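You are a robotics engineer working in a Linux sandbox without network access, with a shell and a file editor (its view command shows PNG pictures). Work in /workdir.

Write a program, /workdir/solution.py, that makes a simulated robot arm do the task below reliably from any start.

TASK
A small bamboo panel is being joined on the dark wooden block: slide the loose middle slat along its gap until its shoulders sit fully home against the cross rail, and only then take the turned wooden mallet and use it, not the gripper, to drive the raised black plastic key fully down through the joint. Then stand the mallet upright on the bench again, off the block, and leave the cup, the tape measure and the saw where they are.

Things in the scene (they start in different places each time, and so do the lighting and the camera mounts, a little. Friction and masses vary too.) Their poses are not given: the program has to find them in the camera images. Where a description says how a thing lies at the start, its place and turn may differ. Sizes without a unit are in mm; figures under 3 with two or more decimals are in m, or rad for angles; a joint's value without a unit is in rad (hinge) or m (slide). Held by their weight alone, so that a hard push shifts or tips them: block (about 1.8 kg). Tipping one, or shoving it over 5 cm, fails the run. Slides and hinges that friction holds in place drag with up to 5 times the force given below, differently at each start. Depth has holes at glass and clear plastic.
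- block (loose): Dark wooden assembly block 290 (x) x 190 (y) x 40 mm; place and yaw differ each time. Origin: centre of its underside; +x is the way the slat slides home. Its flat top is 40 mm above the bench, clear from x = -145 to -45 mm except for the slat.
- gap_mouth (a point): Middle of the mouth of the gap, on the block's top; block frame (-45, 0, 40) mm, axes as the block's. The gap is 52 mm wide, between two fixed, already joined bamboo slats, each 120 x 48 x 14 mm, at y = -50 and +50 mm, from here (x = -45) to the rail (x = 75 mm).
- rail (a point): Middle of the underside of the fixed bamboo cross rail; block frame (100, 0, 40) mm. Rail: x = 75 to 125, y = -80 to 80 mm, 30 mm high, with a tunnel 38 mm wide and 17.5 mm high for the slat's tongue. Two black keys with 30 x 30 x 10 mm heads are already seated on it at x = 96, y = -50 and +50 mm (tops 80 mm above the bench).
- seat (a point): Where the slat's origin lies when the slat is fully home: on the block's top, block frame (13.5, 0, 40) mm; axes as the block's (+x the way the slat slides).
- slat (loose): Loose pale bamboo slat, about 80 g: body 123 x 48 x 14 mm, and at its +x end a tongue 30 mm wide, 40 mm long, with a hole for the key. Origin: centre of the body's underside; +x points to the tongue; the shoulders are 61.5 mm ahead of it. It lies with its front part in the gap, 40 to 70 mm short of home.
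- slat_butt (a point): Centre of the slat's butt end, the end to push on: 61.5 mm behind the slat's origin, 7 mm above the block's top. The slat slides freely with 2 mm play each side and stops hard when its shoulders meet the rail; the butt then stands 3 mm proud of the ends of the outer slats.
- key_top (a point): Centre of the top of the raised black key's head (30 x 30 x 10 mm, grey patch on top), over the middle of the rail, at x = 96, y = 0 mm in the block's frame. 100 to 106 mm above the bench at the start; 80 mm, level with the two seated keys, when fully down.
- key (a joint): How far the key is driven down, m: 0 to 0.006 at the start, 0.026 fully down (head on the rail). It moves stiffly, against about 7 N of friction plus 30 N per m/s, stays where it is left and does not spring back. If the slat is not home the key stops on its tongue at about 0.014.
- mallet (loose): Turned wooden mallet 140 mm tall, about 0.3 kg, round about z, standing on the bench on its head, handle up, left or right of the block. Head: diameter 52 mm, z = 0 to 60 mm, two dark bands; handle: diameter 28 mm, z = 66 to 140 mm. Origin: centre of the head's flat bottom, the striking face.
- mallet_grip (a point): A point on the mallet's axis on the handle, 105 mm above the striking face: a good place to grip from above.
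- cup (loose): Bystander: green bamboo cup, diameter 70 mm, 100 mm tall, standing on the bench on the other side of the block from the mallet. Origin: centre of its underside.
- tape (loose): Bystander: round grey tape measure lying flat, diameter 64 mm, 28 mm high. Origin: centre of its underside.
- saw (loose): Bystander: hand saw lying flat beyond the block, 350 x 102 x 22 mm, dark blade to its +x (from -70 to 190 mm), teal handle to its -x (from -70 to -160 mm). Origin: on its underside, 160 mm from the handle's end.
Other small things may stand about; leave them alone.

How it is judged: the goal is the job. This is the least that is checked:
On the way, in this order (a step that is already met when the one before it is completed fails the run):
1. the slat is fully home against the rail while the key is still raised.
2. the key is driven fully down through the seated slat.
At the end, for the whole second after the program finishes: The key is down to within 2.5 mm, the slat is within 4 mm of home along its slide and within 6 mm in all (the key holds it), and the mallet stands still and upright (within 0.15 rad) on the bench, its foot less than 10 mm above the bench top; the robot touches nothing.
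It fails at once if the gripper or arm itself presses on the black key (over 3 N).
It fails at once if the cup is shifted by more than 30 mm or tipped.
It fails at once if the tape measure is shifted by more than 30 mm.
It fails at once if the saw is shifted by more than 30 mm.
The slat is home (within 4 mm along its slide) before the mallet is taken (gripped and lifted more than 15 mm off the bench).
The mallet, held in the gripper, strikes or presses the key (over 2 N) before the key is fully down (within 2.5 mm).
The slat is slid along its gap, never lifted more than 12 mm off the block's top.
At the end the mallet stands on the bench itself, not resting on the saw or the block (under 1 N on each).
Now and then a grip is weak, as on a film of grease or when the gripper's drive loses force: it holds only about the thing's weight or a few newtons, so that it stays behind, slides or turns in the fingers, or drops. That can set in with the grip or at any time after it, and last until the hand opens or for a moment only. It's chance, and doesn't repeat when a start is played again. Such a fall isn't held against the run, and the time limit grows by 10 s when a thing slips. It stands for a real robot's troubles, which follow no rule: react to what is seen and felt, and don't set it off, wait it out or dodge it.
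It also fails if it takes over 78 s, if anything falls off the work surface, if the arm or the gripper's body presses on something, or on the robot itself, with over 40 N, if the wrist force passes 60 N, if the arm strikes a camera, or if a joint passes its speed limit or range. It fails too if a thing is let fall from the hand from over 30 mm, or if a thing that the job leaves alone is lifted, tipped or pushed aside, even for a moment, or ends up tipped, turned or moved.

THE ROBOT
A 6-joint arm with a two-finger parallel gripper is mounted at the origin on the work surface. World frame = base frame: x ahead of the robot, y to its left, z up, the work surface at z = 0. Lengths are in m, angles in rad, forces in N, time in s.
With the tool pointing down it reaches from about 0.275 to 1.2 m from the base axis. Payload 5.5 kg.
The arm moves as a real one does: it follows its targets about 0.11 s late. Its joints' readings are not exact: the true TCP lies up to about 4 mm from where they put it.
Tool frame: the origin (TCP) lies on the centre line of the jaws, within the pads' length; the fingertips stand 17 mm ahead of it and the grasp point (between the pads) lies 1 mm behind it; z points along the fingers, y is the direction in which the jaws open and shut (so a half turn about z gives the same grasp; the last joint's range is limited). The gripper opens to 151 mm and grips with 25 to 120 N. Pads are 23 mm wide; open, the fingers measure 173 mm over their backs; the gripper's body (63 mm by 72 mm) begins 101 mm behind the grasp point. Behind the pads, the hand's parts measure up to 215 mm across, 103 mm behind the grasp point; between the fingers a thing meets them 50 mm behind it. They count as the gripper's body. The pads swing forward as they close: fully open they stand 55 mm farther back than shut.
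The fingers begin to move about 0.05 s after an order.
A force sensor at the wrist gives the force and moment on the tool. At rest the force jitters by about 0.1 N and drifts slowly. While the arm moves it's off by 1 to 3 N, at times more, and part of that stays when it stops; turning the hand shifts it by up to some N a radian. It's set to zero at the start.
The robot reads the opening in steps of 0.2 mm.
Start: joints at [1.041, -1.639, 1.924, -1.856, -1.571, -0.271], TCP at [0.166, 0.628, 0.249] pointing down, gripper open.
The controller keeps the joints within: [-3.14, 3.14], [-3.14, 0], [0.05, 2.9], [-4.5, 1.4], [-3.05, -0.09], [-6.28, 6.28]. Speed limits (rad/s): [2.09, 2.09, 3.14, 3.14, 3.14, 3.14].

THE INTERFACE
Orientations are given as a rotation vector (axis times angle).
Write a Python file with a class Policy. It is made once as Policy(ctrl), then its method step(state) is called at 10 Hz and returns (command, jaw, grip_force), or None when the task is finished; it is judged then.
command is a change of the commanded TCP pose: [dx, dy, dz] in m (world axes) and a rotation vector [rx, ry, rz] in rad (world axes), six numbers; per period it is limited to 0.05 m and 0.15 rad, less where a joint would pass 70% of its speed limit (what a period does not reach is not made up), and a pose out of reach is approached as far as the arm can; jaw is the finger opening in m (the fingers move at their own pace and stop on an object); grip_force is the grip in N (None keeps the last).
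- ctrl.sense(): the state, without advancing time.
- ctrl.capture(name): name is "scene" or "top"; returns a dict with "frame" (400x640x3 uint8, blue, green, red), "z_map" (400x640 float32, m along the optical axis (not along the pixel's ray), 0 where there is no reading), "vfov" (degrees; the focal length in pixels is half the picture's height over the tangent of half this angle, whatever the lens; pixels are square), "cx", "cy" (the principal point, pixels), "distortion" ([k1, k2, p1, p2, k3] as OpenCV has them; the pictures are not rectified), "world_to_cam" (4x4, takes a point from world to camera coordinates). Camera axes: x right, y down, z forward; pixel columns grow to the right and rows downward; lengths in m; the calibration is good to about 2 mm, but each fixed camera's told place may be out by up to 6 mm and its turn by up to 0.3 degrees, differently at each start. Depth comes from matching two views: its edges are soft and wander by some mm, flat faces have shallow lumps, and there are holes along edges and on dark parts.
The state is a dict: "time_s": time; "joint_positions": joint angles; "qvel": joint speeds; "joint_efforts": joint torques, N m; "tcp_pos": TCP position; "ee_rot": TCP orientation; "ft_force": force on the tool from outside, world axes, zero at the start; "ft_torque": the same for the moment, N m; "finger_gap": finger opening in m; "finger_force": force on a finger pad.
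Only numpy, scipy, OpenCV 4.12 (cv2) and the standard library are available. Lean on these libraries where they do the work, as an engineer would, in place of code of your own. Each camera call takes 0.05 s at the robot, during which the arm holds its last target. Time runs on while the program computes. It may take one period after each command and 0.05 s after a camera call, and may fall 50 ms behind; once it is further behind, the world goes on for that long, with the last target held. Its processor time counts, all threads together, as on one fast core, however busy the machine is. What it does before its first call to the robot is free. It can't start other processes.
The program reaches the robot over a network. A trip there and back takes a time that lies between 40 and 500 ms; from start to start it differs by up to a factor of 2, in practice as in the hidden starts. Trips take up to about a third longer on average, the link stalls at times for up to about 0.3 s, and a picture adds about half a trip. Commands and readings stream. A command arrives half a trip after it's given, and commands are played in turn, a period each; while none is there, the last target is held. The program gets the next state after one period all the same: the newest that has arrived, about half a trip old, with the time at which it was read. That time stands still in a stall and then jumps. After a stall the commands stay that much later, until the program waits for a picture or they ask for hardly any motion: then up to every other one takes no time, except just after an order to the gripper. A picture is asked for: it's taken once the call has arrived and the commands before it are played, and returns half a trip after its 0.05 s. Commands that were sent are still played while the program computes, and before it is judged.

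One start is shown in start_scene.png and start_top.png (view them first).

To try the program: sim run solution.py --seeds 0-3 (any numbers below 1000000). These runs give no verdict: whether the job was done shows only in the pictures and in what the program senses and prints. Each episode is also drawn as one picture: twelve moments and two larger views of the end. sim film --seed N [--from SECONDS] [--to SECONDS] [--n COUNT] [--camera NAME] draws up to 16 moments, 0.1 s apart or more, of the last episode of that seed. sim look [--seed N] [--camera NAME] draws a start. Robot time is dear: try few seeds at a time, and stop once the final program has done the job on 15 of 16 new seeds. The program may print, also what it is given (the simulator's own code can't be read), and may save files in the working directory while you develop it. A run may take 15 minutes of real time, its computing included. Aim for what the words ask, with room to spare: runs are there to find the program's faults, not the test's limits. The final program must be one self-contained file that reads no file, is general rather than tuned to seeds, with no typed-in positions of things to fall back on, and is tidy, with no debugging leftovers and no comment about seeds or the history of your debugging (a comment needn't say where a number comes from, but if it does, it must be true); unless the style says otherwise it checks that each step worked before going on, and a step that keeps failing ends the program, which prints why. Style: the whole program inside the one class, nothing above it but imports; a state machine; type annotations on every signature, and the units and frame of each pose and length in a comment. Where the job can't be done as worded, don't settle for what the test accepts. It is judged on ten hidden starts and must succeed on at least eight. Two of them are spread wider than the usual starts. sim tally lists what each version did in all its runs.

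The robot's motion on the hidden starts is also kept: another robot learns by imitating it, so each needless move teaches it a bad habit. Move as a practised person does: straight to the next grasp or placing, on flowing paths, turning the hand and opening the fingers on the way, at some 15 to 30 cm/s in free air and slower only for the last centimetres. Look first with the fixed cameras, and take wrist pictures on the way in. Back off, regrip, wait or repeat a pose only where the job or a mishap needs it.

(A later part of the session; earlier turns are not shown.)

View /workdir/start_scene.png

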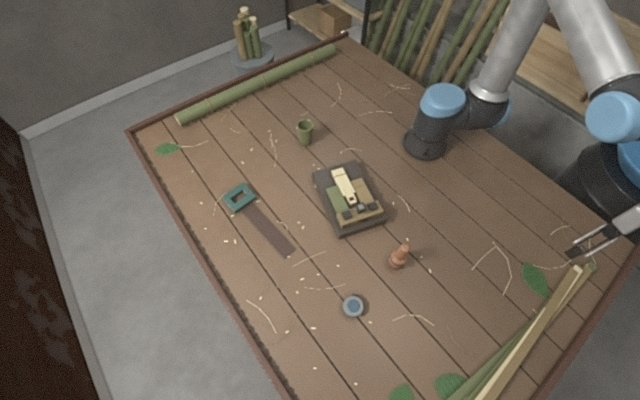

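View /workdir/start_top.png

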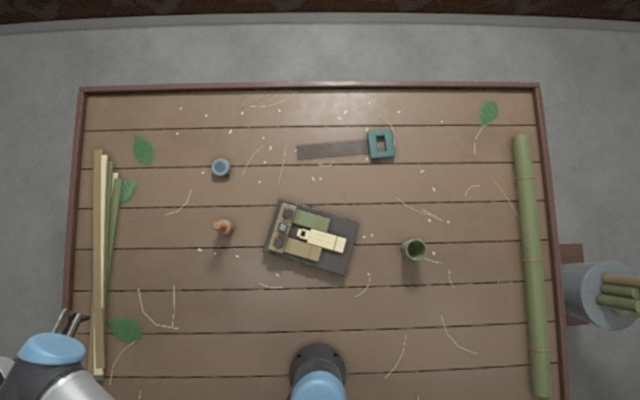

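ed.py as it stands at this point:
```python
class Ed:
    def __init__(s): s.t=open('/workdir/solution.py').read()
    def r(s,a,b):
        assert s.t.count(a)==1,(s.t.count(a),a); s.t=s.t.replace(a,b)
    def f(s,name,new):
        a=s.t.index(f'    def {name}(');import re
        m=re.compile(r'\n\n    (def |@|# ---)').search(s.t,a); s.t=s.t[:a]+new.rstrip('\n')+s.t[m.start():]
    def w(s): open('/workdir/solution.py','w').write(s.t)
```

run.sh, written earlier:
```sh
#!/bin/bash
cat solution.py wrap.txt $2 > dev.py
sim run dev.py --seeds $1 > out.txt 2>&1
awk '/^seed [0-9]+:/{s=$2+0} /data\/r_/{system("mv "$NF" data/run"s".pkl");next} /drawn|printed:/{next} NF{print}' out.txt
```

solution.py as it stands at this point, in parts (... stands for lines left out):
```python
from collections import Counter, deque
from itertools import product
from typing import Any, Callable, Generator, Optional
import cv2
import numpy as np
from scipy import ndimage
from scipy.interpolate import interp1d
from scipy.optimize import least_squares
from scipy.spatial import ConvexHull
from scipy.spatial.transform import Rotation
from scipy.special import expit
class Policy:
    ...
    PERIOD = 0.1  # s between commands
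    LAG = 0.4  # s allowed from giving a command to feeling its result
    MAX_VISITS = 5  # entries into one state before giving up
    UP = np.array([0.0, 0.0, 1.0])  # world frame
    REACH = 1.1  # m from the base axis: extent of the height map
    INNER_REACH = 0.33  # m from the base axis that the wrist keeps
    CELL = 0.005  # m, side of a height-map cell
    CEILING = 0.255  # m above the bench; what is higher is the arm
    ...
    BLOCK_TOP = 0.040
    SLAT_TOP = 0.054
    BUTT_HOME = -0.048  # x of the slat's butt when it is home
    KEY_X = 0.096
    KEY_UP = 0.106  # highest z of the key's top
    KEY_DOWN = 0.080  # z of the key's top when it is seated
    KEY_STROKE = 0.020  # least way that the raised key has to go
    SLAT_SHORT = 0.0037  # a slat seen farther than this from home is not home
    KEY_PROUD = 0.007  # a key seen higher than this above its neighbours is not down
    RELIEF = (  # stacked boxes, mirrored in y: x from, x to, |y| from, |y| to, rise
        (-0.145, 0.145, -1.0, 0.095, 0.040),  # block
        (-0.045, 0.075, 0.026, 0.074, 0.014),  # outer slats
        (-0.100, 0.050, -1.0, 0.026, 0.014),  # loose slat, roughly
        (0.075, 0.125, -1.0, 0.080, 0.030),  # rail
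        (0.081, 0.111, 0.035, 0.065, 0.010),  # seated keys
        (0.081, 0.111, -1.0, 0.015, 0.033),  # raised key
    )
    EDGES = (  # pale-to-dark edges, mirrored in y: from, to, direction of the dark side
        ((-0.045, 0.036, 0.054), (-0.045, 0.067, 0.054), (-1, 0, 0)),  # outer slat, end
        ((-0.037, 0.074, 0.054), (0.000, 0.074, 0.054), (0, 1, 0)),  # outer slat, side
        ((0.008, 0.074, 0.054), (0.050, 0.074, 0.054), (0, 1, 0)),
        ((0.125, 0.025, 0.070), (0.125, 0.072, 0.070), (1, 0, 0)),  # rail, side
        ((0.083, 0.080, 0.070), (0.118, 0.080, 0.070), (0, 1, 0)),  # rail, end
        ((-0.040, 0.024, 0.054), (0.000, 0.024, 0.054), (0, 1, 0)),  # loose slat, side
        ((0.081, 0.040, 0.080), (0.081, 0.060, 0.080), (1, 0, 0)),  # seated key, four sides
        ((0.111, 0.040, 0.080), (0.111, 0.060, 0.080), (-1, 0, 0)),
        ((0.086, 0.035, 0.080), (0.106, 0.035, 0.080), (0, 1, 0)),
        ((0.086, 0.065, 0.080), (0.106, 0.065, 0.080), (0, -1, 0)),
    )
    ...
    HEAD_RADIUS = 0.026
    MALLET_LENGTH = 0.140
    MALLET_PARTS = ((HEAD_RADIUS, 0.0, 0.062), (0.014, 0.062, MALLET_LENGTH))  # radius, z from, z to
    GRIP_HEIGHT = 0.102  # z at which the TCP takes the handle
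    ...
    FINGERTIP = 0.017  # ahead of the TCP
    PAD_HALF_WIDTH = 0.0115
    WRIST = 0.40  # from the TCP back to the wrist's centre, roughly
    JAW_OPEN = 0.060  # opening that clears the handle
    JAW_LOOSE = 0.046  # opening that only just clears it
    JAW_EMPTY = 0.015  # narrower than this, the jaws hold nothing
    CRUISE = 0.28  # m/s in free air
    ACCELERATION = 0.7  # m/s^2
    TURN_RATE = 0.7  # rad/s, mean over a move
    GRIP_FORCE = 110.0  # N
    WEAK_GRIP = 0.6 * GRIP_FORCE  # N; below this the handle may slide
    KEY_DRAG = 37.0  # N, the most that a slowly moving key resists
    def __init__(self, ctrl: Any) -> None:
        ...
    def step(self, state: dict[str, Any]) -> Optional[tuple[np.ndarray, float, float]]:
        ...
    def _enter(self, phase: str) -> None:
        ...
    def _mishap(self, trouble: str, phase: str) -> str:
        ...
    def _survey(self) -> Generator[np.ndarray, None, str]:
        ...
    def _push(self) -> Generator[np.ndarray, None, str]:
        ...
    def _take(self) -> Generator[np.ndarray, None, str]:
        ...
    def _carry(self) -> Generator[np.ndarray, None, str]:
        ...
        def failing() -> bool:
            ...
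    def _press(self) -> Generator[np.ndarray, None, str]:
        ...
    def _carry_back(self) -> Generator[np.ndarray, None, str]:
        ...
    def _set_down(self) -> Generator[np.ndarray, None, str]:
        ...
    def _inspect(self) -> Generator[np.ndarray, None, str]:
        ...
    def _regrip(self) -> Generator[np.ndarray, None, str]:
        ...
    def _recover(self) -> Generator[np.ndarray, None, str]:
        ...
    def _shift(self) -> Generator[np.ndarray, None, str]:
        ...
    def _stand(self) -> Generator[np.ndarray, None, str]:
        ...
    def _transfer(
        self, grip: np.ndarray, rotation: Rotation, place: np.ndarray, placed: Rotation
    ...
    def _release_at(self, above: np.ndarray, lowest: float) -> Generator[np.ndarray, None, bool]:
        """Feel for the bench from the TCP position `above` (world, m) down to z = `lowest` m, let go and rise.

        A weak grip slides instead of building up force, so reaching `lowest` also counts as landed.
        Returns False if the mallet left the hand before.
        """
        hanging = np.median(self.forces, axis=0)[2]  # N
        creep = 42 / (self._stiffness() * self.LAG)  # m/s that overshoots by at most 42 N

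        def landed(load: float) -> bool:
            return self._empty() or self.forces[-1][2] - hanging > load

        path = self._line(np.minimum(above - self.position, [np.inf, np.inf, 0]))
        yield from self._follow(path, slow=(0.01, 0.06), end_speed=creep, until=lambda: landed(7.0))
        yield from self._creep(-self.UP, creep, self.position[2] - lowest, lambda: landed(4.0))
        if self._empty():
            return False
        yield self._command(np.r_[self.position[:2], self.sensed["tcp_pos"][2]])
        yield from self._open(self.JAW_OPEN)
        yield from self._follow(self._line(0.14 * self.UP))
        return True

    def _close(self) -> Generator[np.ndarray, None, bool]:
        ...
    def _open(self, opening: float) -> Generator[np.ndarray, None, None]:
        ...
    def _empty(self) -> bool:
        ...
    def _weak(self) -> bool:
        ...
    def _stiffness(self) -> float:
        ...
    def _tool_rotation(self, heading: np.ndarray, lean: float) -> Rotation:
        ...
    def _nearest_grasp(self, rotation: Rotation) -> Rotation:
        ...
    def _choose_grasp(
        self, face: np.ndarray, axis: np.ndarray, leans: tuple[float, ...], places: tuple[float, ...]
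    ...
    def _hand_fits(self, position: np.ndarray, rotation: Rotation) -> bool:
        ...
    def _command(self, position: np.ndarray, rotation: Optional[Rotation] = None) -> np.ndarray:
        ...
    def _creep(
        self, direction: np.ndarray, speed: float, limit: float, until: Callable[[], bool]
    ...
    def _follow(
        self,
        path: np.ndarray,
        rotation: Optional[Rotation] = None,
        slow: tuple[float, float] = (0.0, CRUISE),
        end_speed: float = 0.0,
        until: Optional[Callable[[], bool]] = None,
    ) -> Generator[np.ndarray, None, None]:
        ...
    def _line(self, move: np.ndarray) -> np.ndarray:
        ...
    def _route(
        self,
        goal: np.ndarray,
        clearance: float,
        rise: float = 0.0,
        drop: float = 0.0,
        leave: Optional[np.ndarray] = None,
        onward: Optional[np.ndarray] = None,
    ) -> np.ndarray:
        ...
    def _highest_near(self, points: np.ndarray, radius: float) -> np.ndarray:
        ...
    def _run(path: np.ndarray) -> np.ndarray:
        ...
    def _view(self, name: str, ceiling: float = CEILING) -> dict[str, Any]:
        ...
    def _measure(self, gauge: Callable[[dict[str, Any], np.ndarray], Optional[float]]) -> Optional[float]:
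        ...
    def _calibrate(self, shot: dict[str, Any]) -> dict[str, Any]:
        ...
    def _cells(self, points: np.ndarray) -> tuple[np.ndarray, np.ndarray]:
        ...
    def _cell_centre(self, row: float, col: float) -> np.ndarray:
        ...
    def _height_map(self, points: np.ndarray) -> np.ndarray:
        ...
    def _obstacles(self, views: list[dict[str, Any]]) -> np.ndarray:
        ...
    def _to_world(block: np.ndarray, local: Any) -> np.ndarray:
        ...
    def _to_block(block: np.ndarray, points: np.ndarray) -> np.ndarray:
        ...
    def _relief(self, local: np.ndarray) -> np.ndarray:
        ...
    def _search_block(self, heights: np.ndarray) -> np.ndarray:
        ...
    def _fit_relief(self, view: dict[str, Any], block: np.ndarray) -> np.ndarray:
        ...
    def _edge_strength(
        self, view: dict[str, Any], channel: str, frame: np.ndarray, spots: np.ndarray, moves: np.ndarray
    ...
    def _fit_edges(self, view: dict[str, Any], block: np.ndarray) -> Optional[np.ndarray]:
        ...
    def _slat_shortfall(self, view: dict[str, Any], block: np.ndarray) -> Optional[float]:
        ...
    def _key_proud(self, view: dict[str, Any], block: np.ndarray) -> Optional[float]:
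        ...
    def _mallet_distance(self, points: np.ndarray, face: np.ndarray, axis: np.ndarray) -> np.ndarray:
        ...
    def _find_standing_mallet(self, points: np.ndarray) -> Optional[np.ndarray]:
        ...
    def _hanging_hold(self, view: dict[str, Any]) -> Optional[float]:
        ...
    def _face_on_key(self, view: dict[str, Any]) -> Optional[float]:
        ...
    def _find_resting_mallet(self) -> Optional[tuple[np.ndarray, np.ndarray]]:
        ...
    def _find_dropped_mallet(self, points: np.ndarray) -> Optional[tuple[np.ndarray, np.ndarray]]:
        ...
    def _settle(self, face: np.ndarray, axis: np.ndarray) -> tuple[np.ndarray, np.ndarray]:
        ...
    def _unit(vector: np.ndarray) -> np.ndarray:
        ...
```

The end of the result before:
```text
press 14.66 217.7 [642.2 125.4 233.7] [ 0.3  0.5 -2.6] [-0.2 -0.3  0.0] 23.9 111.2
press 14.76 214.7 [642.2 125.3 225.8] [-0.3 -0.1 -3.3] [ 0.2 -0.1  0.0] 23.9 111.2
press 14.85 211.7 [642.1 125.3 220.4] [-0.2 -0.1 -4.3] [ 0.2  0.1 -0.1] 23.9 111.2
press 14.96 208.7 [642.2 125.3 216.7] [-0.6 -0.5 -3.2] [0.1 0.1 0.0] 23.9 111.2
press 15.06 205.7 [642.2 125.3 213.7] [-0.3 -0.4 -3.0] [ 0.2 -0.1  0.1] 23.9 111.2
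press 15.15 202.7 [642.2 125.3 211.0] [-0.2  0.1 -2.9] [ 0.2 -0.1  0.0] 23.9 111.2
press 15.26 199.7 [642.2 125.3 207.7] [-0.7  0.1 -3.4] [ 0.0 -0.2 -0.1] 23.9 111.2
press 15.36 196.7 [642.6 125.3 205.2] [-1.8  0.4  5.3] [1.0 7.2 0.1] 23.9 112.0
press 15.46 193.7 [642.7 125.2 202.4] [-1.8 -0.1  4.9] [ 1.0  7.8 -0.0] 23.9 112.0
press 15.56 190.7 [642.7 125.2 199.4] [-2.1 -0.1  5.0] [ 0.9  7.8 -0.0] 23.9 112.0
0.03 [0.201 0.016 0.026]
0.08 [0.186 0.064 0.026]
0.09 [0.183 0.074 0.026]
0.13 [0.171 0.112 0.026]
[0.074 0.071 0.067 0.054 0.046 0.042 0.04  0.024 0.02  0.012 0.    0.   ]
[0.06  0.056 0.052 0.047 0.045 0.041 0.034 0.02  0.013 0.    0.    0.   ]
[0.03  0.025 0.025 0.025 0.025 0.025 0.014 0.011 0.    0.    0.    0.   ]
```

```bash
cd /workdir; python3 - <<'E'
from ed import Ed
e=Ed()
e.r('''        return bool(np.all(points[:, 2] > self.heights[self._cells(points)]))''','''        local = self._to_block(self.block, points)
        at_block = np.all(np.abs(local[:, :2]) < [0.17, 0.12], axis=1)  # its model is sharper than the map
        return bool(np.all(points[:, 2] > np.where(at_block, self._relief(local), self.heights[self._cells(points)])))''')
e.r('''        untouched = self.sensed["tcp_pos"][2] - self.hold  # last face height (m) before contact''','''        untouched = self.sensed["tcp_pos"][2] - self.hold + self.KEY_STROKE  # face height (m) above any contact''')
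e.w()
E
python3 t6.py | grep -v drag; ./run.sh 3 f1.txt
cat > f3.txt <<'E'
    hit=0
    def _weak(s): return False
    def fault(s,r):
        if s.phase=='press' and s.hit==0 and s.n>=6: s.hit=1
        if s.hit==1:
            if r[1]>.03: s.hit+=1
            else: return r[0],.0285,r[2]
        return r
E
./run.sh 6 f3.txt
cat > f4.txt <<'E'
    hit=0
    def fault(s,r):
        if s.phase=='carry_back' and s.n>=9 and s.hit<2:
            s.hit+=1;return r[0],.035,r[2]
        return r
E
./run.sh 1-2 f4.txt
```

```text
(array([0.350419, 0.194714, 0.029   ]), Rotation.from_matrix(array([[-9.30857196e-01, -3.65383198e-01, -4.47465364e-17],
                            [-3.65383198e-01,  9.30857196e-01,  1.13997128e-16],
                            [ 3.08148791e-33,  1.22464680e-16, -1.00000000e+00]])), 0.09)
7 peak max 58 time mean/max 2.7 4.6 down 1.0 accepted 1.0
12 peak max 47 time mean/max 2.8 4.7 down 1.0 accepted 1.0
20 peak max 46 time mean/max 3.2 7.0 down 1.0 accepted 1.0
28 peak max 47 time mean/max 5.0 10.2 down 1.0 accepted 1.0
35 peak max 48 time mean/max 6.8 14.4 down 1.0 accepted 1.0
seed 3: ran (14.23 s, 0.35 s of it while the program computed)
  peaks (forces smoothed over 0.04 s; joint_speed as a share of its limit): {'wrist_N': 10.2, 'joint_speed': 0.36}
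        _slat_shortfall 0.0685;    _slat_shortfall 0.0695;    _find_standing_mallet [0.5371 0.3883 0.    ];
    0.0 push [0.4368 0.0169 1.6413]     _slat_shortfall 0.001;
    6.3 take [-0.  0.  0.] 
    9.8 carry 0.1025 11.3 s, carry: the mallet slipped out of the hand
    11.3 recover      _find_dropped_mallet (array([0.4349, 0.2267, 0.026 ]), array([-0.9373, -0.3486, -0.    ]));    _find_dropped_mallet (array([0.435 , 0.2285, 0.026 ]), array([-0.9204, -0.391 , -0.    ]));    _key_proud 0.0221;
    11.8 stand  
    11.8 shift  11.8 s, shift: there is no room to lay the mallet down
    11.8 failed  Giving up: there is no room to lay the mallet down.
1 run
seed 6: ran (26.4 s, 0.15 s of it while the program computed)
  peaks (forces smoothed over 0.04 s; joint_speed as a share of its limit): {'wrist_N': 23.34, 'joint_speed': 0.35}
        _slat_shortfall 0.0415;    _slat_shortfall 0.042;    _find_standing_mallet [ 0.4204 -0.3414  0.    ];
    0.0 push [ 0.4935 -0.0287  1.4692]     _slat_shortfall 0.0015;
    6.2 take [0.0001 0.0013 0.    ] 
    9.2 carry 0.1027 
    11.7 press      _face_on_key 0.1006;14.8 s, press: the handle slid in the fingers
    14.8 regrip      _face_on_key 0.1;
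    16.4 press  
    18.9 carry_back 0.1017 
    21.4 set_down      _hanging_hold 0.0995;    _key_proud 0.0012;
    24.8 inspect      _find_standing_mallet [ 0.4192 -0.3419  0.    ];
    24.8 done  Done: slat home, key down, mallet standing on the bench.
1 run
seed 1: ran (31.53 s, 0.73 s of it while the program computed)
  peaks (forces smoothed over 0.04 s; joint_speed as a share of its limit): {'wrist_N': 20.63, 'joint_speed': 0.56}
        _slat_shortfall 0.062;    _slat_shortfall 0.0625;    _find_standing_mallet [ 0.4496 -0.2071  0.    ];
    0.0 push [0.443  0.0565 1.9274]     _slat_shortfall 0.001;
    6.2 take [-0.0005  0.0014  0.    ] 
    8.9 carry 0.1026 
    11.4 press  
    14.1 carry_back 0.1025 
    15.4 set_down  15.5 s, set_down: the mallet slipped out of the hand
    15.5 recover      _find_dropped_mallet (array([0.5877, 0.1719, 0.026 ]), array([ 0.957, -0.29 , -0.   ]));    _find_dropped_mallet (array([0.5991, 0.2079, 0.026 ]), array([ 0.9642, -0.2652,  0.    ]));    _find_dropped_mallet (array([0.6043, 0.2218, 0.026 ]), array([ 0.9655, -0.2603, -0.    ]));    _find_dropped_mallet (array([0.6042, 0.2246, 0.026 ]), array([ 0.9619, -0.2735, -0.    ]));    _key_proud 0.0026;
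    16.1 stand  
    29.0 recover      _find_dropped_mallet (array([ 0.4518, -0.2089,  0.    ]), array([0., 0., 1.]));    _key_proud 0.0016;
    29.5 done  Done: slat home, key down, mallet standing on the bench.
seed 2: ran (29.44 s, 0.3 s of it while the program computed)
  peaks (forces smoothed over 0.04 s; joint_speed as a share of its limit): {'wrist_N': 39.13, 'joint_speed': 0.32}
        _slat_shortfall 0.0515;    _slat_shortfall 0.053;    _find_standing_mallet [0.5207 0.2937 0.    ];
    0.0 push [0.61   0.0297 1.2411]     _slat_shortfall 0.0;
    6.3 take [0.0009 0.0025 0.    ] 
    9.4 carry 0.1026 
    11.2 press      _face_on_key 0.0826;
    13.5 carry_back 0.1023 
    15.0 set_down  15.1 s, set_down: the mallet slipped out of the hand
    15.1 recover      _find_dropped_mallet (array([0.5962, 0.2386, 0.026 ]), array([-0.3262,  0.9453, -0.    ]));    _find_dropped_mallet (array([0.5969, 0.2401, 0.026 ]), array([-0.3426,  0.9395, -0.    ]));    _key_proud 0.0011;
    15.9 stand  
    26.9 recover      _find_dropped_mallet (array([0.518 , 0.2959, 0.    ]), array([0., 0., 1.]));    _key_proud -0.0001;
    27.4 done  Done: slat home, key down, mallet standing on the bench.
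2 run
```

```bash
cd /workdir; python3 - <<'E'
from ed import Ed
e=Ed()
e.f('_obstacles','''    def _obstacles(self, views: list[dict[str, Any]]) -> np.ndarray:
        """Height map (m above the bench) without stray specks and the rays that graze the standing mallet."""
        others = []
        for view in views:
            points = view["points"][view["points"][:, 2] > 0.01]
            back = view["eye"] - points
            share = np.sum((self.home - points)[:, :2] * back[:, :2], axis=1) / np.sum(back[:, :2] ** 2, axis=1)
            share = np.minimum(share, (self.MALLET_LENGTH - points[:, 2]) / back[:, 2])
            passing = points + np.maximum(share, 0)[:, None] * back  # nearest the mallet's axis (world, m)
            others.append(points[np.linalg.norm(passing[:, :2] - self.home[:2], axis=1) > 0.042])
        heights = self._height_map(np.vstack(others))
        return cv2.medianBlur(cv2.morphologyEx(heights, cv2.MORPH_CLOSE, np.ones((3, 3))), 3)
''')
e.w()
E
cat > t8.py <<'E'
import pickle,sys,numpy as np
from solution import *
class C:
    def capture(s,n): return s.d[n]
o=[]
for s in(3,2,9):
    L,S,H=pickle.load(open(f'data/run{s}.pkl','rb'))
    c=C();c.d={S[0][1]:S[0][3],S[1][1]:S[1][3]};p=Policy(c);list(p._survey())
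    o.append(np.hstack([cv2.resize(cv2.applyColorMap(np.clip(h/.15*255,0,255).astype('uint8'),cv2.COLORMAP_TURBO)[::-1,::-1][:,60:380],None,fx=2,fy=2) for h in(H,p.heights)]))
    i=np.argmax([np.linalg.norm(l[4]) for l in L]);print(s,L[i][:2],L[i][4],L[i][6])
cv2.imwrite('a.png',np.vstack(o))
E
python3 t8.py
```

View /workdir/a.png

```text
3 ('carry', 9.875) [-1.71923243 -0.12035892  6.29403351] 0.023919
2 ('stand', 25.6583) [-6.55770336 -3.48136761 34.9931271 ] 0.021105000000000002
9 ('carry', 9.3583) [-8.66820169  0.15989945 26.08506176] 0.024120000000000003
```

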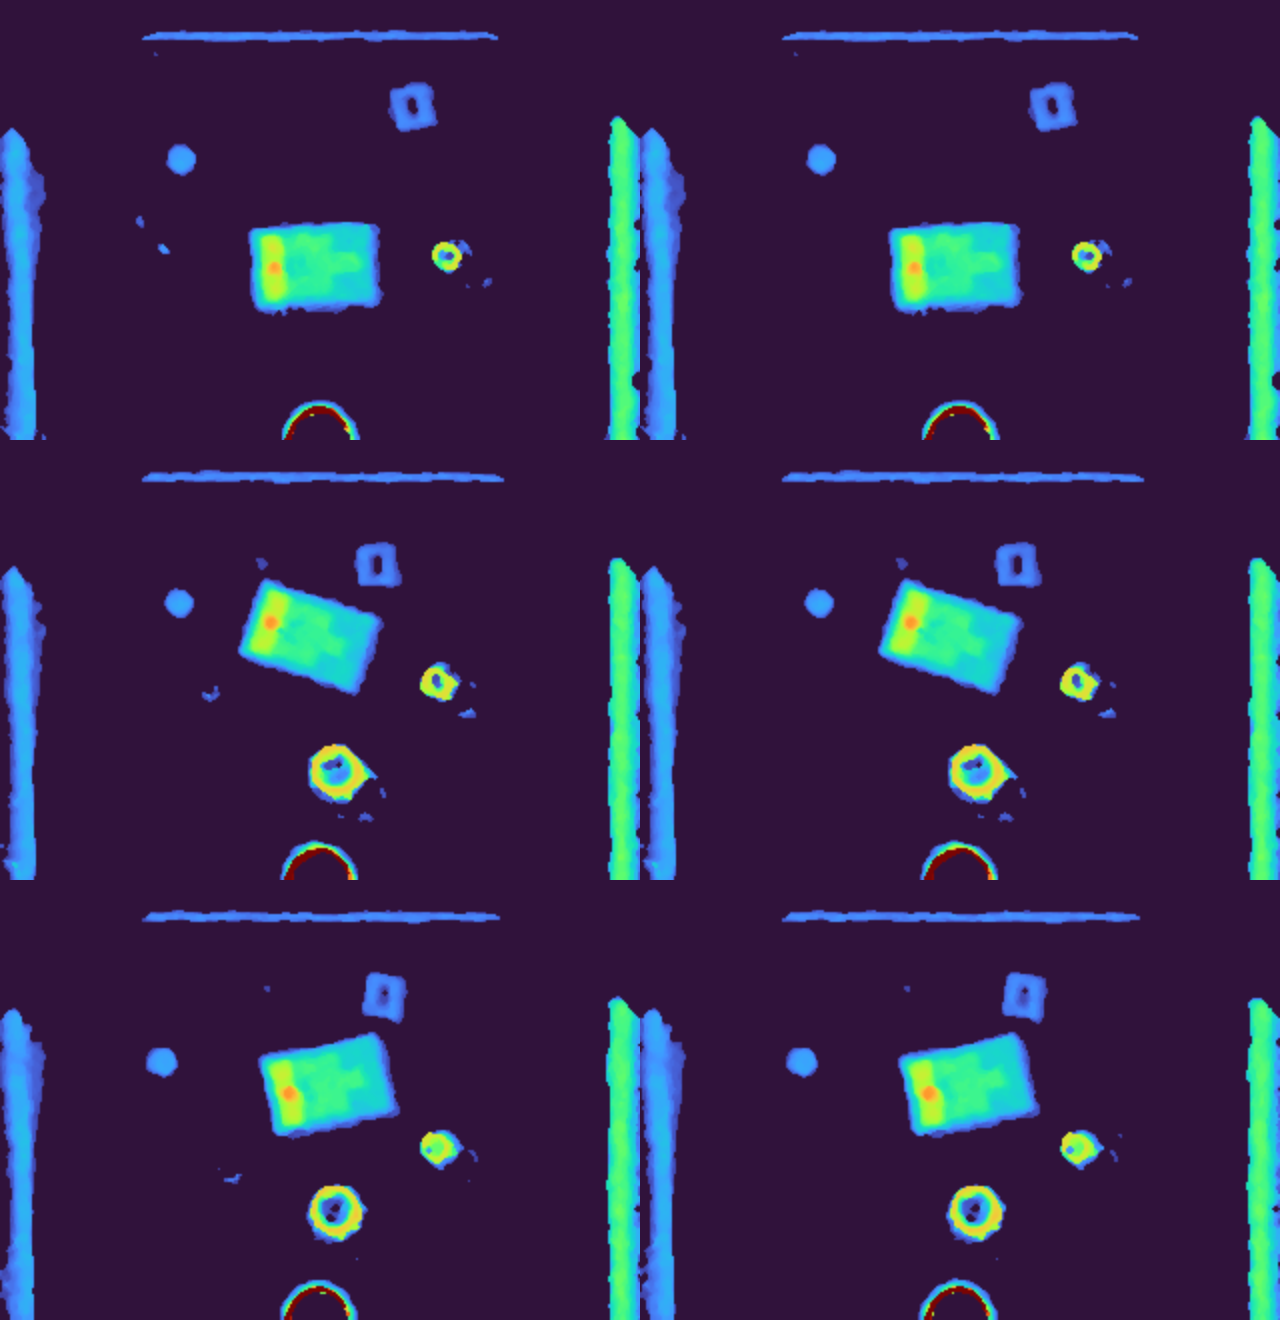

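```bash
cd /workdir; sed -i 's|creep = 42 / (self._stiffness() \* self.LAG)  # m/s that overshoots by at most 42 N|creep = 38 / (self._stiffness() * self.LAG)  # m/s that builds up 38 N during the lag|' solution.py; ./run.sh 3 f1.txt | cut -c1-150
cat > x2.txt <<'E'
    def _push(s):
        yield from ()
        return 'failed'
E
./run.sh 100-123 x2.txt | grep -vE "peaks|failed" | sed 's/_slat_shortfall//g; s/_find_standing_mallet//; s/ran (.*//' | paste - - -
python3 - <<'E'
import pickle,cv2,numpy as np
I=[pickle.load(open(f'/workdir/data/run{s}.pkl','rb'))[1][0][3]['frame'][110:340,150:490] for s in range(100,124)]
cv2.imwrite('/workdir/a.png',np.vstack([np.hstack(I[i:i+4]) for i in range(0,24,4)]))
E
```

View /workdir/a.png

```bash
cd /workdir; sed -n 84,450p solution.py; awk 'length>120{print FILENAME": "FNR}' solution.py
```

```text
seed 3: ran (56.03 s, 0.55 s of it while the program computed)
  peaks (forces smoothed over 0.04 s; joint_speed as a share of its limit): {'wrist_N': 19.7, 'joint_speed': 0.62}
        _slat_shortfall 0.0685;    _slat_shortfall 0.0695;    _find_standing_mallet [0.5371 0.3883 0.    ];
    0.0 push [0.4368 0.0169 1.6413]     _slat_shortfall 0.001;
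    6.2 take [-0.  0.  0.] 
    9.8 carry 0.1025 10.1 s, carry: the grip is weak
    10.1 set_down      _hanging_hold 0.153;    _key_proud 0.0227;
    16.1 inspect      _find_standing_mallet [0.5381 0.3881 0.    ];
    16.1 take [-0.  0.  0.] 
    17.7 carry 0.1025 19.2 s, carry: the mallet slipped out of the hand
    19.2 recover      _find_dropped_mallet (array([0.4322, 0.2234, 0.026 ]), array([-0.9334, -0.3587, -0.    ]));    _find_dropped_mallet (array([0.43
    19.7 stand  
    19.7 shift  
    29.3 recover      _find_dropped_mallet (array([0.598 , 0.4139, 0.026 ]), array([-0.922 , -0.3872, -0.    ]));    _find_dropped_mallet (array([0.59
    30.1 stand  
    40.8 recover      _find_dropped_mallet (array([0.5351, 0.3874, 0.    ]), array([0., 0., 1.]));    _key_proud 0.0217;    _slat_shortfall 0.002;
    41.3 take [-0.  0.  0.] 
    44.9 carry 0.1026 
    47.0 press  
    49.4 carry_back 0.1027 
    51.5 set_down      _hanging_hold 0.098;    _key_proud 0.0;
    54.5 inspect      _find_standing_mallet [0.5356 0.3875 0.    ];
    54.5 done  Done: slat home, key down, mallet standing on the bench.
1 run
seed 100: 	         0.042;     0.0425;     [ 0.4453 -0.2832  0.    ];	    0.0 push [ 0.4596 -0.0488  1.1953] 
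seed 101: 	         0.0625;     0.0645;     [ 0.4114 -0.3106  0.    ];	    0.0 push [0.5817 0.1031 1.6447] 
seed 102: 	         0.051;     0.0515;     [0.3703 0.2935 0.    ];	    0.0 push [0.6269 0.1191 1.4114] 
seed 103: 	         0.0455;     0.0475;     [ 0.4    -0.4152  0.    ];	    0.0 push [ 0.4613 -0.0259  1.8636] 
seed 104: 	         0.0595;     None;     [0.5494 0.2954 0.    ];	    0.0 push [ 0.6214 -0.0129  1.2714] 
seed 105: 	         0.0595;     0.061;     [0.4793 0.27   0.    ];	    0.0 push [0.5728 0.0309 1.5792] 
seed 106: 	         0.042;     0.0425;     [0.5267 0.3974 0.    ];	    0.0 push [ 0.4958 -0.0714  1.546 ] 
seed 107: 	         0.057;     0.057;     [0.3924 0.3551 0.    ];	    0.0 push [ 0.5349 -0.0871  1.7586] 
seed 108: 	         0.064;     0.0645;     [ 0.4179 -0.3551  0.    ];	    0.0 push [ 0.5256 -0.0229  1.4565] 
seed 109: 	         0.0535;     None;     [0.3851 0.3387 0.    ];	    0.0 push [0.4635 0.0242 1.4368] 
seed 110: 	         0.064;     0.0645;     [ 0.4182 -0.3425  0.    ];	    0.0 push [ 0.4941 -0.1049  1.5676] 
seed 111: 	         0.0485;     0.05;     [0.3559 0.236  0.    ];	    0.0 push [0.4316 0.0424 1.6958] 
seed 112: 	         0.068;     0.069;     [0.5522 0.2928 0.    ];	    0.0 push [ 0.5252 -0.0039  1.1916] 
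seed 113: 	         0.0585;     0.0575;     [ 0.4591 -0.2013  0.    ];	    0.0 push [0.4221 0.0556 1.6625] 
seed 114: 	         0.0525;     0.0535;     [0.4253 0.1969 0.    ];	    0.0 push [ 0.6007 -0.0577  1.7372] 
seed 115: 	         0.0715;     0.0715;     [ 0.4275 -0.45    0.    ];	    0.0 push [ 0.5542 -0.0742  1.8292] 
seed 116: 	         0.0555;     0.0565;     [ 0.5685 -0.2741  0.    ];	    0.0 push [0.5565 0.0904 1.9276] 
seed 117: 	         0.056;     0.057;     [ 0.398 -0.189  0.   ];	    0.0 push [0.4468 0.0392 1.4556] 
seed 118: 	         0.0545;     0.0545;     [ 0.4999 -0.2426  0.    ];	    0.0 push [0.5419 0.109  1.3417] 
seed 119: 	         0.049;     0.05;     [0.51   0.3486 0.    ];	    0.0 push [0.5947 0.0412 1.2855] 
seed 120: 	         0.053;     0.0535;     [0.3503 0.298  0.    ];	    0.0 push [ 0.5991 -0.0731  1.6956] 
seed 121: 	         0.0535;     0.0545;     [0.5275 0.2689 0.    ];	    0.0 push [ 0.4979 -0.0097  1.6332] 
seed 122: 	         0.0455;     0.047;     [ 0.4833 -0.3929  0.    ];	    0.0 push [ 0.5629 -0.0565  1.3393] 
seed 123: 	         0.066;     0.066;     [ 0.5794 -0.2309  0.    ];	    0.0 push [0.6346 0.03   1.3203] 
24 run
```

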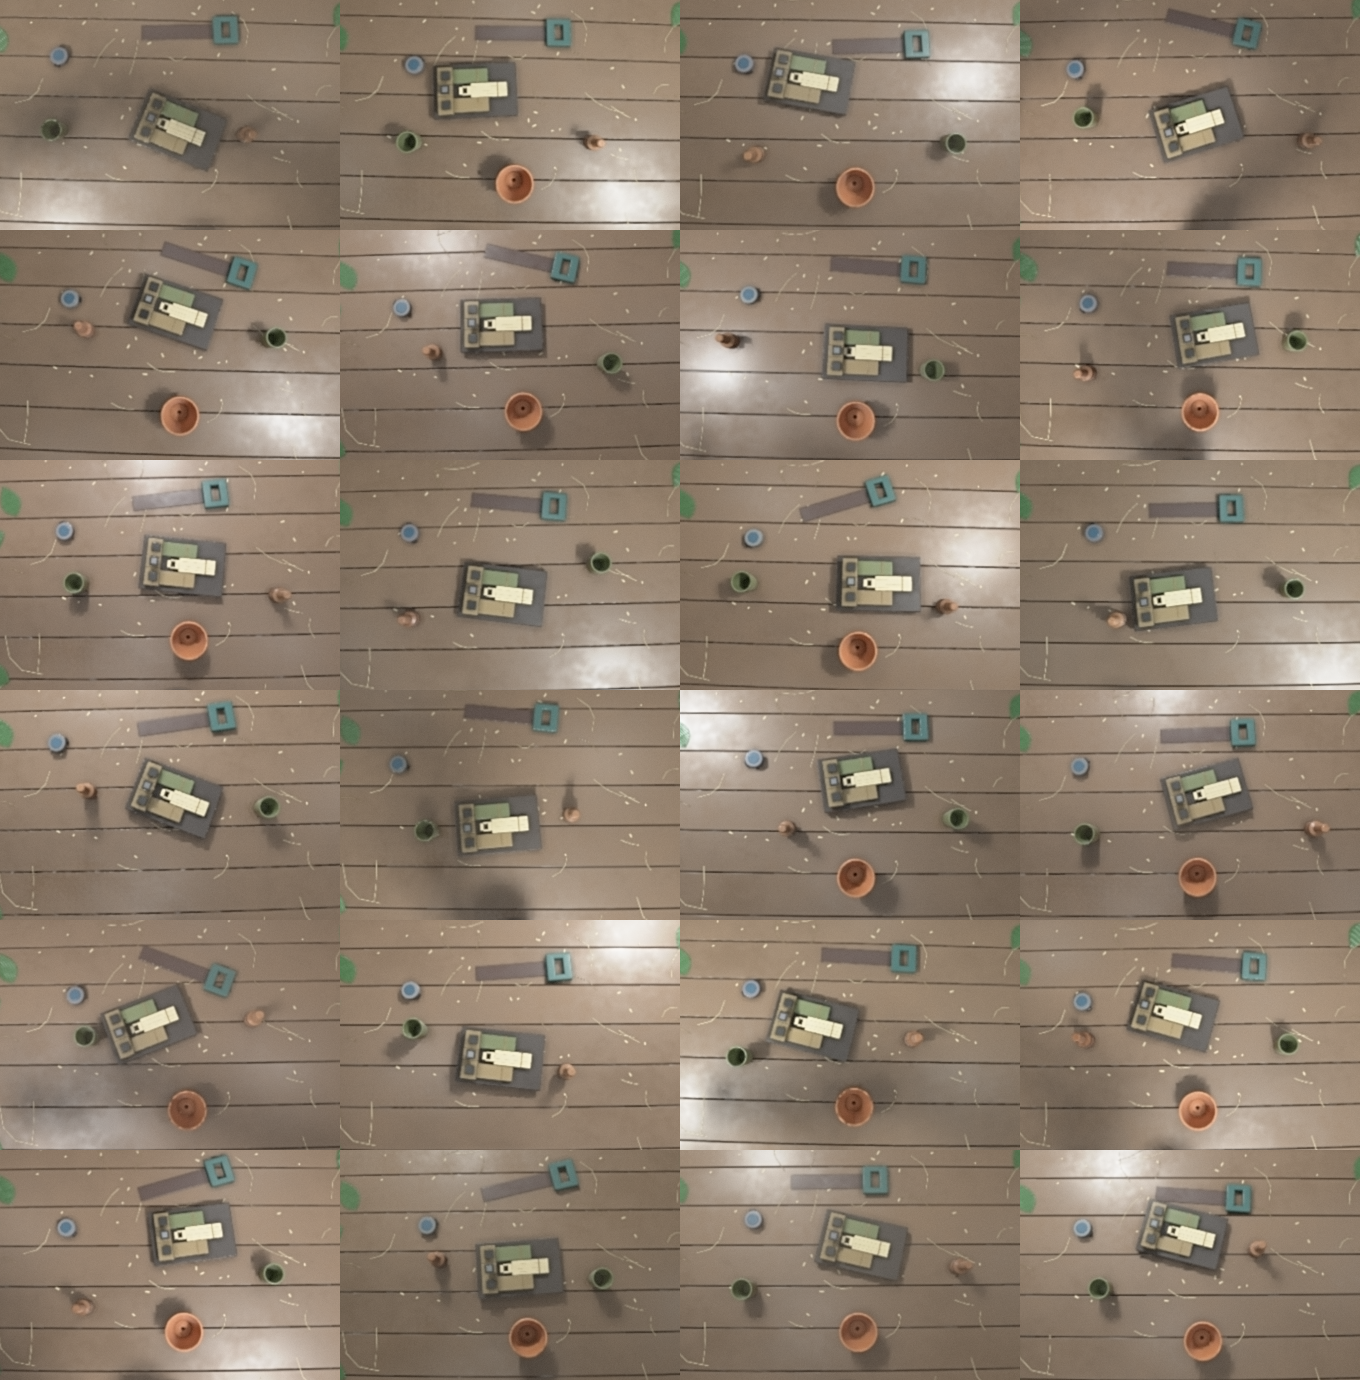

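```text

    CRUISE = 0.28  # m/s in free air
    ACCELERATION = 0.7  # m/s^2
    TURN_RATE = 0.7  # rad/s, mean over a move
    GRIP_FORCE = 110.0  # N
    WEAK_GRIP = 0.6 * GRIP_FORCE  # N; below this the handle may slide
    KEY_DRAG = 37.0  # N, the most that a slowly moving key resists

    def __init__(self, ctrl: Any) -> None:
        self.ctrl = ctrl
        self.states = {
            "survey": self._survey, "push": self._push, "take": self._take, "carry": self._carry,
            "press": self._press, "carry_back": self._carry_back, "set_down": self._set_down,
            "inspect": self._inspect,
            "regrip": self._regrip, "recover": self._recover, "shift": self._shift, "stand": self._stand,
        }
        self.phase = "survey"
        self.running = self._survey()
        self.visits = Counter([self.phase])
        self.trouble = ""  # the latest thing that went wrong

        self.sensed: dict[str, Any] = {}
        self.fresh = True  # whether the reading is newer than the one before
        self.forces: deque[np.ndarray] = deque(maxlen=15)  # latest wrist forces (world, N)
        self.squeezes: list[float] = []  # finger forces (N) since `hold` was last measured
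        self.position = np.zeros(3)  # commanded TCP position (world, m)
        self.rotation = Rotation.identity()  # commanded TCP orientation (world)
        self.jaw = 0.0  # commanded opening (m)

        self.cameras: dict[str, dict[str, Any]] = {}
        self.heights = np.zeros((0, 0), np.float32)  # all things but the mallet (m above the bench)
        self.block = np.zeros(3)  # block pose
        self.shortfall = 0.0  # m along block x that the slat lacks of home
        self.hand_offset = np.zeros(3)  # arm's reading minus cameras' reading of a place (world, m)
        self.home = np.zeros(3)  # where the mallet stood at the start (world, m)
        self.face = np.zeros(3)  # striking face of the mallet when last at rest (world, m)
        self.axis = self.UP  # direction from that face to the handle (world)
        self.holding = False
        self.hold = self.GRIP_HEIGHT  # m from the TCP down to the held mallet's face
        self.hold_doubt = 0.0  # m by which that may be out
        self.hanging = 0.0  # wrist force (world z, N) with the mallet hanging free
        self.key_touched = False
        self.key_down = False

    def step(self, state: dict[str, Any]) -> Optional[tuple[np.ndarray, float, float]]:
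        """One period: (TCP move in world m and rad, jaw opening in m, grip in N); None at the end."""
        if self.sensed:
            self.fresh = state["time_s"] - self.sensed["time_s"] > self.PERIOD / 4
        else:
            self.position, self.rotation = np.array(state["tcp_pos"]), Rotation.from_rotvec(state["ee_rot"])
        self.sensed = state
        self.forces.append(np.array(state["ft_force"]))
        self.squeezes.append(state["finger_force"])
        while self.phase in self.states:
            try:
                return next(self.running), self.jaw, self.GRIP_FORCE
            except StopIteration as ended:
                self._enter(ended.value)
        return None

    def _enter(self, phase: str) -> None:
        """Change state, giving up on one that keeps coming back."""
        self.visits[phase] += 1
        self.phase = phase if self.visits[phase] <= self.MAX_VISITS else "failed"
        if self.phase == "failed":
            print(f"Giving up: {self.trouble}.")
        elif self.phase == "done":
            print("Done: slat home, key down, mallet standing on the bench.")
        else:
            self.running = self.states[phase]()

    def _mishap(self, trouble: str, phase: str) -> str:
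        """Report what went wrong; returns the state that deals with it."""
        self.trouble = trouble
        print(f"{self.sensed['time_s']:.1f} s, {self.phase}: {trouble}")
        return phase

    # ------------------------------------------------------------------ states of the job

    def _survey(self) -> Generator[np.ndarray, None, str]:
        """Find the block, the slat and the mallet with both cameras."""
        yield from ()
        views = [self._view("top"), self._view("scene")]
        rough = self._search_block(self._height_map(np.vstack([view["points"] for view in views])))
        fits = [(view, self._fit_edges(view, self._fit_relief(view, rough))) for view in views]
        fits = [(view, block) for view, block in fits if block is not None]
        shortfalls = [self._slat_shortfall(view, block) for view, block in fits]
        shortfalls = [shortfall for shortfall in shortfalls if shortfall is not None]
        if not shortfalls:
            return self._mishap("the block with its slat is not found", "survey")
        self.shortfall = max(shortfalls)
        self.block = np.mean([block for _, block in fits], axis=0)
        for view, block in fits:  # from here on the cameras agree where the block is
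            error = np.r_[block[:2] - self.block[:2], 0]  # world, m
            view["points"] -= error
            self.cameras[view["name"]]["eye"] = view["eye"] - error

        points = np.vstack([view["points"] for view in views])
        face = self._find_standing_mallet(points)
        if face is None:
            return self._mishap("the mallet is not found", "survey")
        self.home = self.face = face
        self.heights = self._obstacles(views)
        return "push"

    def _push(self) -> Generator[np.ndarray, None, str]:
        """Push the slat's butt with the shut fingers until its shoulders meet the rail."""
        self.jaw = 0.0
        along = Rotation.from_euler("z", self.block[2]).apply([1, 0, 0])
        seat = self.BUTT_HOME - self.PAD_HALF_WIDTH  # TCP x with the slat home (block frame, m)
        height = self.BLOCK_TOP + self.FINGERTIP + 0.006  # TCP z (m), fingertips just clear of the block
        seated = self._to_world(self.block, [seat, 0, height])
        behind = seated - (self.shortfall + 0.016) * along
        path = self._route(behind, self.FINGERTIP + 0.03, onward=seated - 0.008 * along)
        rotation = self._nearest_grasp(self._tool_rotation(along, 0.0))
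        creep = 0.009  # m/s
        yield from self._follow(path, rotation, slow=(self.shortfall + 0.02, 0.08), end_speed=creep)

        free = np.median(list(self.forces)[-8:], axis=0)
        felt = yield from self._creep(along, creep, 0.022, lambda: (free - self.forces[-1]) @ along > 2.2)
        offset = (self.sensed["tcp_pos"] - seated) @ along  # m
        shortfall = self._measure(self._slat_shortfall)
        if shortfall is not None:
            self.shortfall = max(shortfall, 0.0)
        if not (felt if shortfall is None else shortfall < self.SLAT_SHORT):
            yield from self._follow(self._line(-0.012 * along))
            return self._mishap("the slat is not home", "push")
        if felt:
            self.hand_offset = np.clip(offset, -0.006, 0.006) * along
        return "take"

    def _take(self) -> Generator[np.ndarray, None, str]:
        """Grip the standing mallet's handle from above."""
        at_slat = self.position[2] < self.SLAT_TOP + self.FINGERTIP  # then back away from the butt first
        leave = Rotation.from_euler("z", self.block[2]).apply([-0.010, 0, 0.006]) if at_slat else None
        grip = self.face + self.hand_offset + self.GRIP_HEIGHT * self.UP
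        path = self._route(grip, self.FINGERTIP + 0.03, leave=leave)
        rotation = self._tool_rotation(self.rotation.apply([1, 0, 0]), 0.0)
        for command in self._follow(path, rotation, slow=(0.02, 0.12)):
            if self.position[2] > self.SLAT_TOP + self.FINGERTIP:
                self.jaw = self.JAW_OPEN
            yield command
        if not (yield from self._close()):
            return self._mishap("the grip missed the mallet", "recover")
        self.hold = self.sensed["tcp_pos"][2] - self.face[2]
        self.hold_doubt = 0.006 if self.face[2] > 0 else 0.0015
        return "carry_back" if self.key_down else "carry"

    def _carry(self) -> Generator[np.ndarray, None, str]:
        """Bring the mallet's face down onto the key, unless the grip weakens at the lift."""

        def failing() -> bool:
            return self._weak() and np.linalg.norm(self.position[:2] - self.home[:2]) < 0.03

        above = self._to_world(self.block, [self.KEY_X, 0, self.KEY_UP + self.hold + 0.012])
        path = self._route(above + self.hand_offset, self.hold + 0.04, rise=0.075)
        yield from self._follow(path, slow=(0.012, 0.08), end_speed=0.04, until=lambda: self._empty() or failing())
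        if self._empty():
            return self._mishap("the mallet slipped out of the hand", "recover")
        if failing():
            return self._mishap("the grip is weak", "set_down")
        self.hanging = float(np.median(self.forces, axis=0)[2])
        return "press"

    def _press(self) -> Generator[np.ndarray, None, str]:
        """Drive the key with the mallet until the load rises above the key's sliding drag."""
        trace: list[tuple[float, float]] = []  # (face height m, load N) while on the key
        creep_from = self.KEY_DOWN + self.hold_doubt  # highest face height (m) at which the key may seat
        untouched = self.sensed["tcp_pos"][2] - self.hold + self.KEY_STROKE  # face height (m) above any contact
        while True:
            if self._empty():
                return self._mishap("the mallet slipped out of the hand", "recover")
            face = self.sensed["tcp_pos"][2] - self.hold  # m above the bench
            load = self.forces[-1][2] - self.hanging  # N
            if trace or load > 3.5:
                if not trace and not self.key_touched:  # early contact: the mallet hangs lower than it did
                    creep_from = max(creep_from, untouched - self.KEY_STROKE)
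                self.key_touched = True
                trace.append((face, load))
            else:
                untouched = face
            sliding = {height: force for height, force in trace if face + 0.001 < height < trace[0][0] - 0.001}
            drag = min(max(sliding.values()), self.KEY_DRAG) if len(sliding) > 1 else self.KEY_DRAG
            if load > drag + 6:
                break
            gave_way = (len(trace) > 0 and self._weak()) or (len(sliding) > 1 and load < 0.5 * drag)
            if gave_way or face < self.KEY_DOWN - self.hold_doubt - 0.002:
                return self._mishap("the handle slid in the fingers", "regrip")

            room = self.position[2] - self.hold - creep_from  # m
            peak = min(drag + 38, 52) if room > self.KEY_DOWN - creep_from else min(drag + 30, 52)  # N
            creep = (peak - drag - 6) / (self._stiffness() * self.LAG)  # m/s
            stride = np.clip(room, creep * self.PERIOD, 0.03 * self.PERIOD)  # m
            yield self._command(self.position - self.fresh * stride * self.UP)
        if face > creep_from + 0.002:
            return self._mishap("the mallet stopped short of the key's seat", "regrip")
        if min(sliding.values(), default=drag) < 9:  # so light a drag may be the handle sliding up to the palm
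            yield self._command(np.r_[self.position[:2], self.sensed["tcp_pos"][2]])
            seen = self._face_on_key(self._view("scene"))  # m above the bench
            if seen is not None and seen > self.KEY_DOWN + 0.008:
                return self._mishap("the handle slid in the fingers", "regrip")
        self.hold = self.sensed["tcp_pos"][2] - self.KEY_DOWN
        del self.squeezes[:-1]
        self.key_down = True
        return "carry_back"

    def _carry_back(self) -> Generator[np.ndarray, None, str]:
        """Bring the mallet to just above the place where it stood."""
        above = self.home + self.hand_offset + (self.hold + 0.04) * self.UP
        yield from self._follow(self._route(above, self.hold + 0.04, rise=0.07, drop=0.02), until=self._empty)
        return "set_down"

    def _set_down(self) -> Generator[np.ndarray, None, str]:
        """Stand the mallet in its old place, after one look at the key and at how the mallet hangs."""
        yield self._command(self.position)
        if self._empty():
            return self._mishap("the mallet slipped out of the hand", "recover")
        view = self._view("scene")
        hold = self._hanging_hold(view)
        faltered = min(self.squeezes) < self.WEAK_GRIP
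        if hold is not None and (faltered or hold > self.hold + 0.005):
            self.hold, self.hold_doubt = max(hold, self.hold), 0.009
        else:
            self.hold_doubt = 0.04 if faltered else 0.005
        proud = self._key_proud(view, self.block)
        if self.key_down and proud is not None and proud > self.KEY_PROUD:
            self.key_down = False
            return self._mishap("the key still stands proud", "carry")
        above = self.home + self.hand_offset + (self.hold + self.hold_doubt) * self.UP
        if not (yield from self._release_at(above, min(self.hold, self.GRIP_HEIGHT) - 0.006)):
            return self._mishap("the mallet slipped out of the hand", "recover")
        return "inspect"

    def _inspect(self) -> Generator[np.ndarray, None, str]:
        """With the hand clear, see that the mallet stands on the bench."""
        yield from ()
        points = np.zeros((0, 3))
        for name in ("scene", "top"):
            points = np.vstack([points, self._view(name, self.position[2] - self.FINGERTIP - 0.01)["points"]])
            face = self._find_standing_mallet(points[np.linalg.norm(points[:, :2] - self.home[:2], axis=1) < 0.07])
            if face is not None:
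                self.face = face
                return "done" if self.key_down else "take"
        return self._mishap("the mallet is not seen standing in its place", "recover")

    # ------------------------------------------------------------------ states after a mishap

    def _regrip(self) -> Generator[np.ndarray, None, str]:
        """Let the mallet stand on the key between the loosened fingers, and grip it afresh."""
        yield self._command(np.r_[self.position[:2], self.sensed["tcp_pos"][2]])
        yield from self._open(self.JAW_LOOSE)
        face = self._face_on_key(self._view("scene"))  # m above the bench
        if face is None:
            return self._mishap("the mallet is not seen on the key", "recover")
        yield from self._follow(self._line((face + self.GRIP_HEIGHT - self.position[2]) * self.UP))
        if not (yield from self._close()):
            return self._mishap("the grip missed the mallet", "recover")
        self.hold, self.hold_doubt = self.GRIP_HEIGHT, 0.006
        return "press"

    def _recover(self) -> Generator[np.ndarray, None, str]:
        """Raise the empty hand and find the mallet, moving aside if the arm hides it."""
        self.jaw, self.holding = self.JAW_OPEN, False
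        height = self.CEILING + self.FINGERTIP + 0.01  # TCP z, m
        yield from self._follow(self._line((height - self.position[2]) * self.UP))
        found = self._find_resting_mallet()
        for swing in (0.6, -1.2):  # rad about the base axis
            if found is None:
                yield from self._follow(self._route(Rotation.from_euler("z", swing).apply(self.position), 0.0))
                found = self._find_resting_mallet()
        if found is None:
            return self._mishap("the mallet is not found at rest anywhere", "failed")
        self.face, self.axis = found
        proud = self._measure(self._key_proud)
        if max(proud or 0.0, self.face[2] - self.KEY_DOWN) > self.KEY_PROUD:
            self.key_down = False
        if self.axis[2] < 1:
            return "stand"
        if not self.key_down and self.face[2] == 0:
            self.shortfall = self._measure(self._slat_shortfall) or 0.0
            if self.shortfall > self.SLAT_SHORT:
                return self._mishap("the slat was knocked out of its seat", "push")
        if self.key_down and self.face[2] == 0 and np.linalg.norm(self.face - self.home) < 0.03:
            return "done"
        return "take"

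    def _shift(self) -> Generator[np.ndarray, None, str]:
        """Move a mallet that lies awkwardly to its old place, turned so that it can be stood up."""
        grasp = self._choose_grasp(self.face, self.axis, (0.0, 0.2, -0.2, 0.5, -0.5), (0.09, 0.105, 0.12, 0.13))
        if grasp is None:
            return self._mishap("there is no room to grip the fallen mallet", "failed")
        grip, rotation, along = grasp
        options = []
        for yaw in np.radians(np.arange(-165, 181, 15)):
            spin = Rotation.from_euler("z", yaw)
            level = self._unit(self.axis * [1, 1, 0])
            axis = spin.apply(level)
            face = self.home + self.HEAD_RADIUS * self.UP - 0.06 * axis
            laid = spin * Rotation.align_vectors(level, self.axis)[0] * rotation
            beneath = self._highest_near(face + np.linspace(0, 0.14, 8)[:, None] * axis, 0.035).max()
            if beneath < 0.015 and self._hand_fits(face + along * axis, laid):
                if self._choose_grasp(face, axis, (np.pi / 4,), (self.GRIP_HEIGHT,)) is not None:
                    options.append((abs(yaw), face + along * axis, laid))
        if not options:
            return self._mishap("there is no room to lay the mallet down", "failed")
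        _, place, laid = min(options, key=lambda option: option[0])
        return (yield from self._transfer(grip, rotation, place, laid))

    def _stand(self) -> Generator[np.ndarray, None, str]:
        """Grip a fallen mallet with the hand leaning, and swing it upright onto its old place."""
        slope = np.arccos(self.axis[2])  # rad from upright
        leans = (slope / 2, slope / 2 - 0.15, slope / 2 + 0.15)
        grasp = self._choose_grasp(self.face, self.axis, leans, (self.GRIP_HEIGHT, 0.118))
        if grasp is None or slope > 1.8:
            return "shift"
        grip, rotation, along = grasp
        place = self.home + along * self.UP
        upright = Rotation.align_vectors(self.UP, self.axis)[0] * rotation
        for yaw in sorted(np.radians(np.arange(-165, 181, 15)), key=abs):
            stood = Rotation.from_euler("z", yaw) * upright
            if self._hand_fits(place, stood):
                return (yield from self._transfer(grip, rotation, place, stood))
        return self._mishap("there is no room to stand the mallet up", "failed")

    # ------------------------------------------------------------------ handling

    def _transfer(
        self, grip: np.ndarray, rotation: Rotation, place: np.ndarray, placed: Rotation
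    ) -> Generator[np.ndarray, None, str]:
        """Grip the fallen mallet at one TCP pose and set it down at another (world, m)."""
        self.jaw = self.JAW_LOOSE
        grip, place = grip + self.hand_offset, place + self.hand_offset
        yield from self._follow(self._route(grip, 0.08, drop=0.11), rotation, slow=(0.03, 0.06))
        if not (yield from self._close()):
            return self._mishap("the grip missed the fallen mallet", "recover")
        path = self._route(place + 0.03 * self.UP, 0.15, rise=0.1, drop=0.07)
        yield from self._follow(path, placed, until=self._empty)
        if not (yield from self._release_at(place + 0.012 * self.UP, place[2] - 0.009)):
            return self._mishap("the mallet slipped out of the hand", "recover")
        return "recover"

    def _release_at(self, above: np.ndarray, lowest: float) -> Generator[np.ndarray, None, bool]:
        """Feel for the bench from the TCP position `above` (world, m) down to z = `lowest` m, let go and rise.

        A weak grip slides instead of building up force, so reaching `lowest` also counts as landed.
        Returns False if the mallet left the hand before.
        """
        hanging = np.median(self.forces, axis=0)[2]  # N
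        creep = 38 / (self._stiffness() * self.LAG)  # m/s that builds up 38 N during the lag

        def landed(load: float) -> bool:
            return self._empty() or self.forces[-1][2] - hanging > load

        path = self._line(np.minimum(above - self.position, [np.inf, np.inf, 0]))
        yield from self._follow(path, slow=(0.01, 0.06), end_speed=creep, until=lambda: landed(7.0))
        yield from self._creep(-self.UP, creep, self.position[2] - lowest, lambda: landed(4.0))
        if self._empty():
            return False
        yield self._command(np.r_[self.position[:2], self.sensed["tcp_pos"][2]])
        yield from self._open(self.JAW_OPEN)
        yield from self._follow(self._line(0.14 * self.UP))
        return True

    def _close(self) -> Generator[np.ndarray, None, bool]:
        """Shut the jaws until they stop; returns whether they hold something."""
        self.jaw = 0.0
        for _ in range(20):
```

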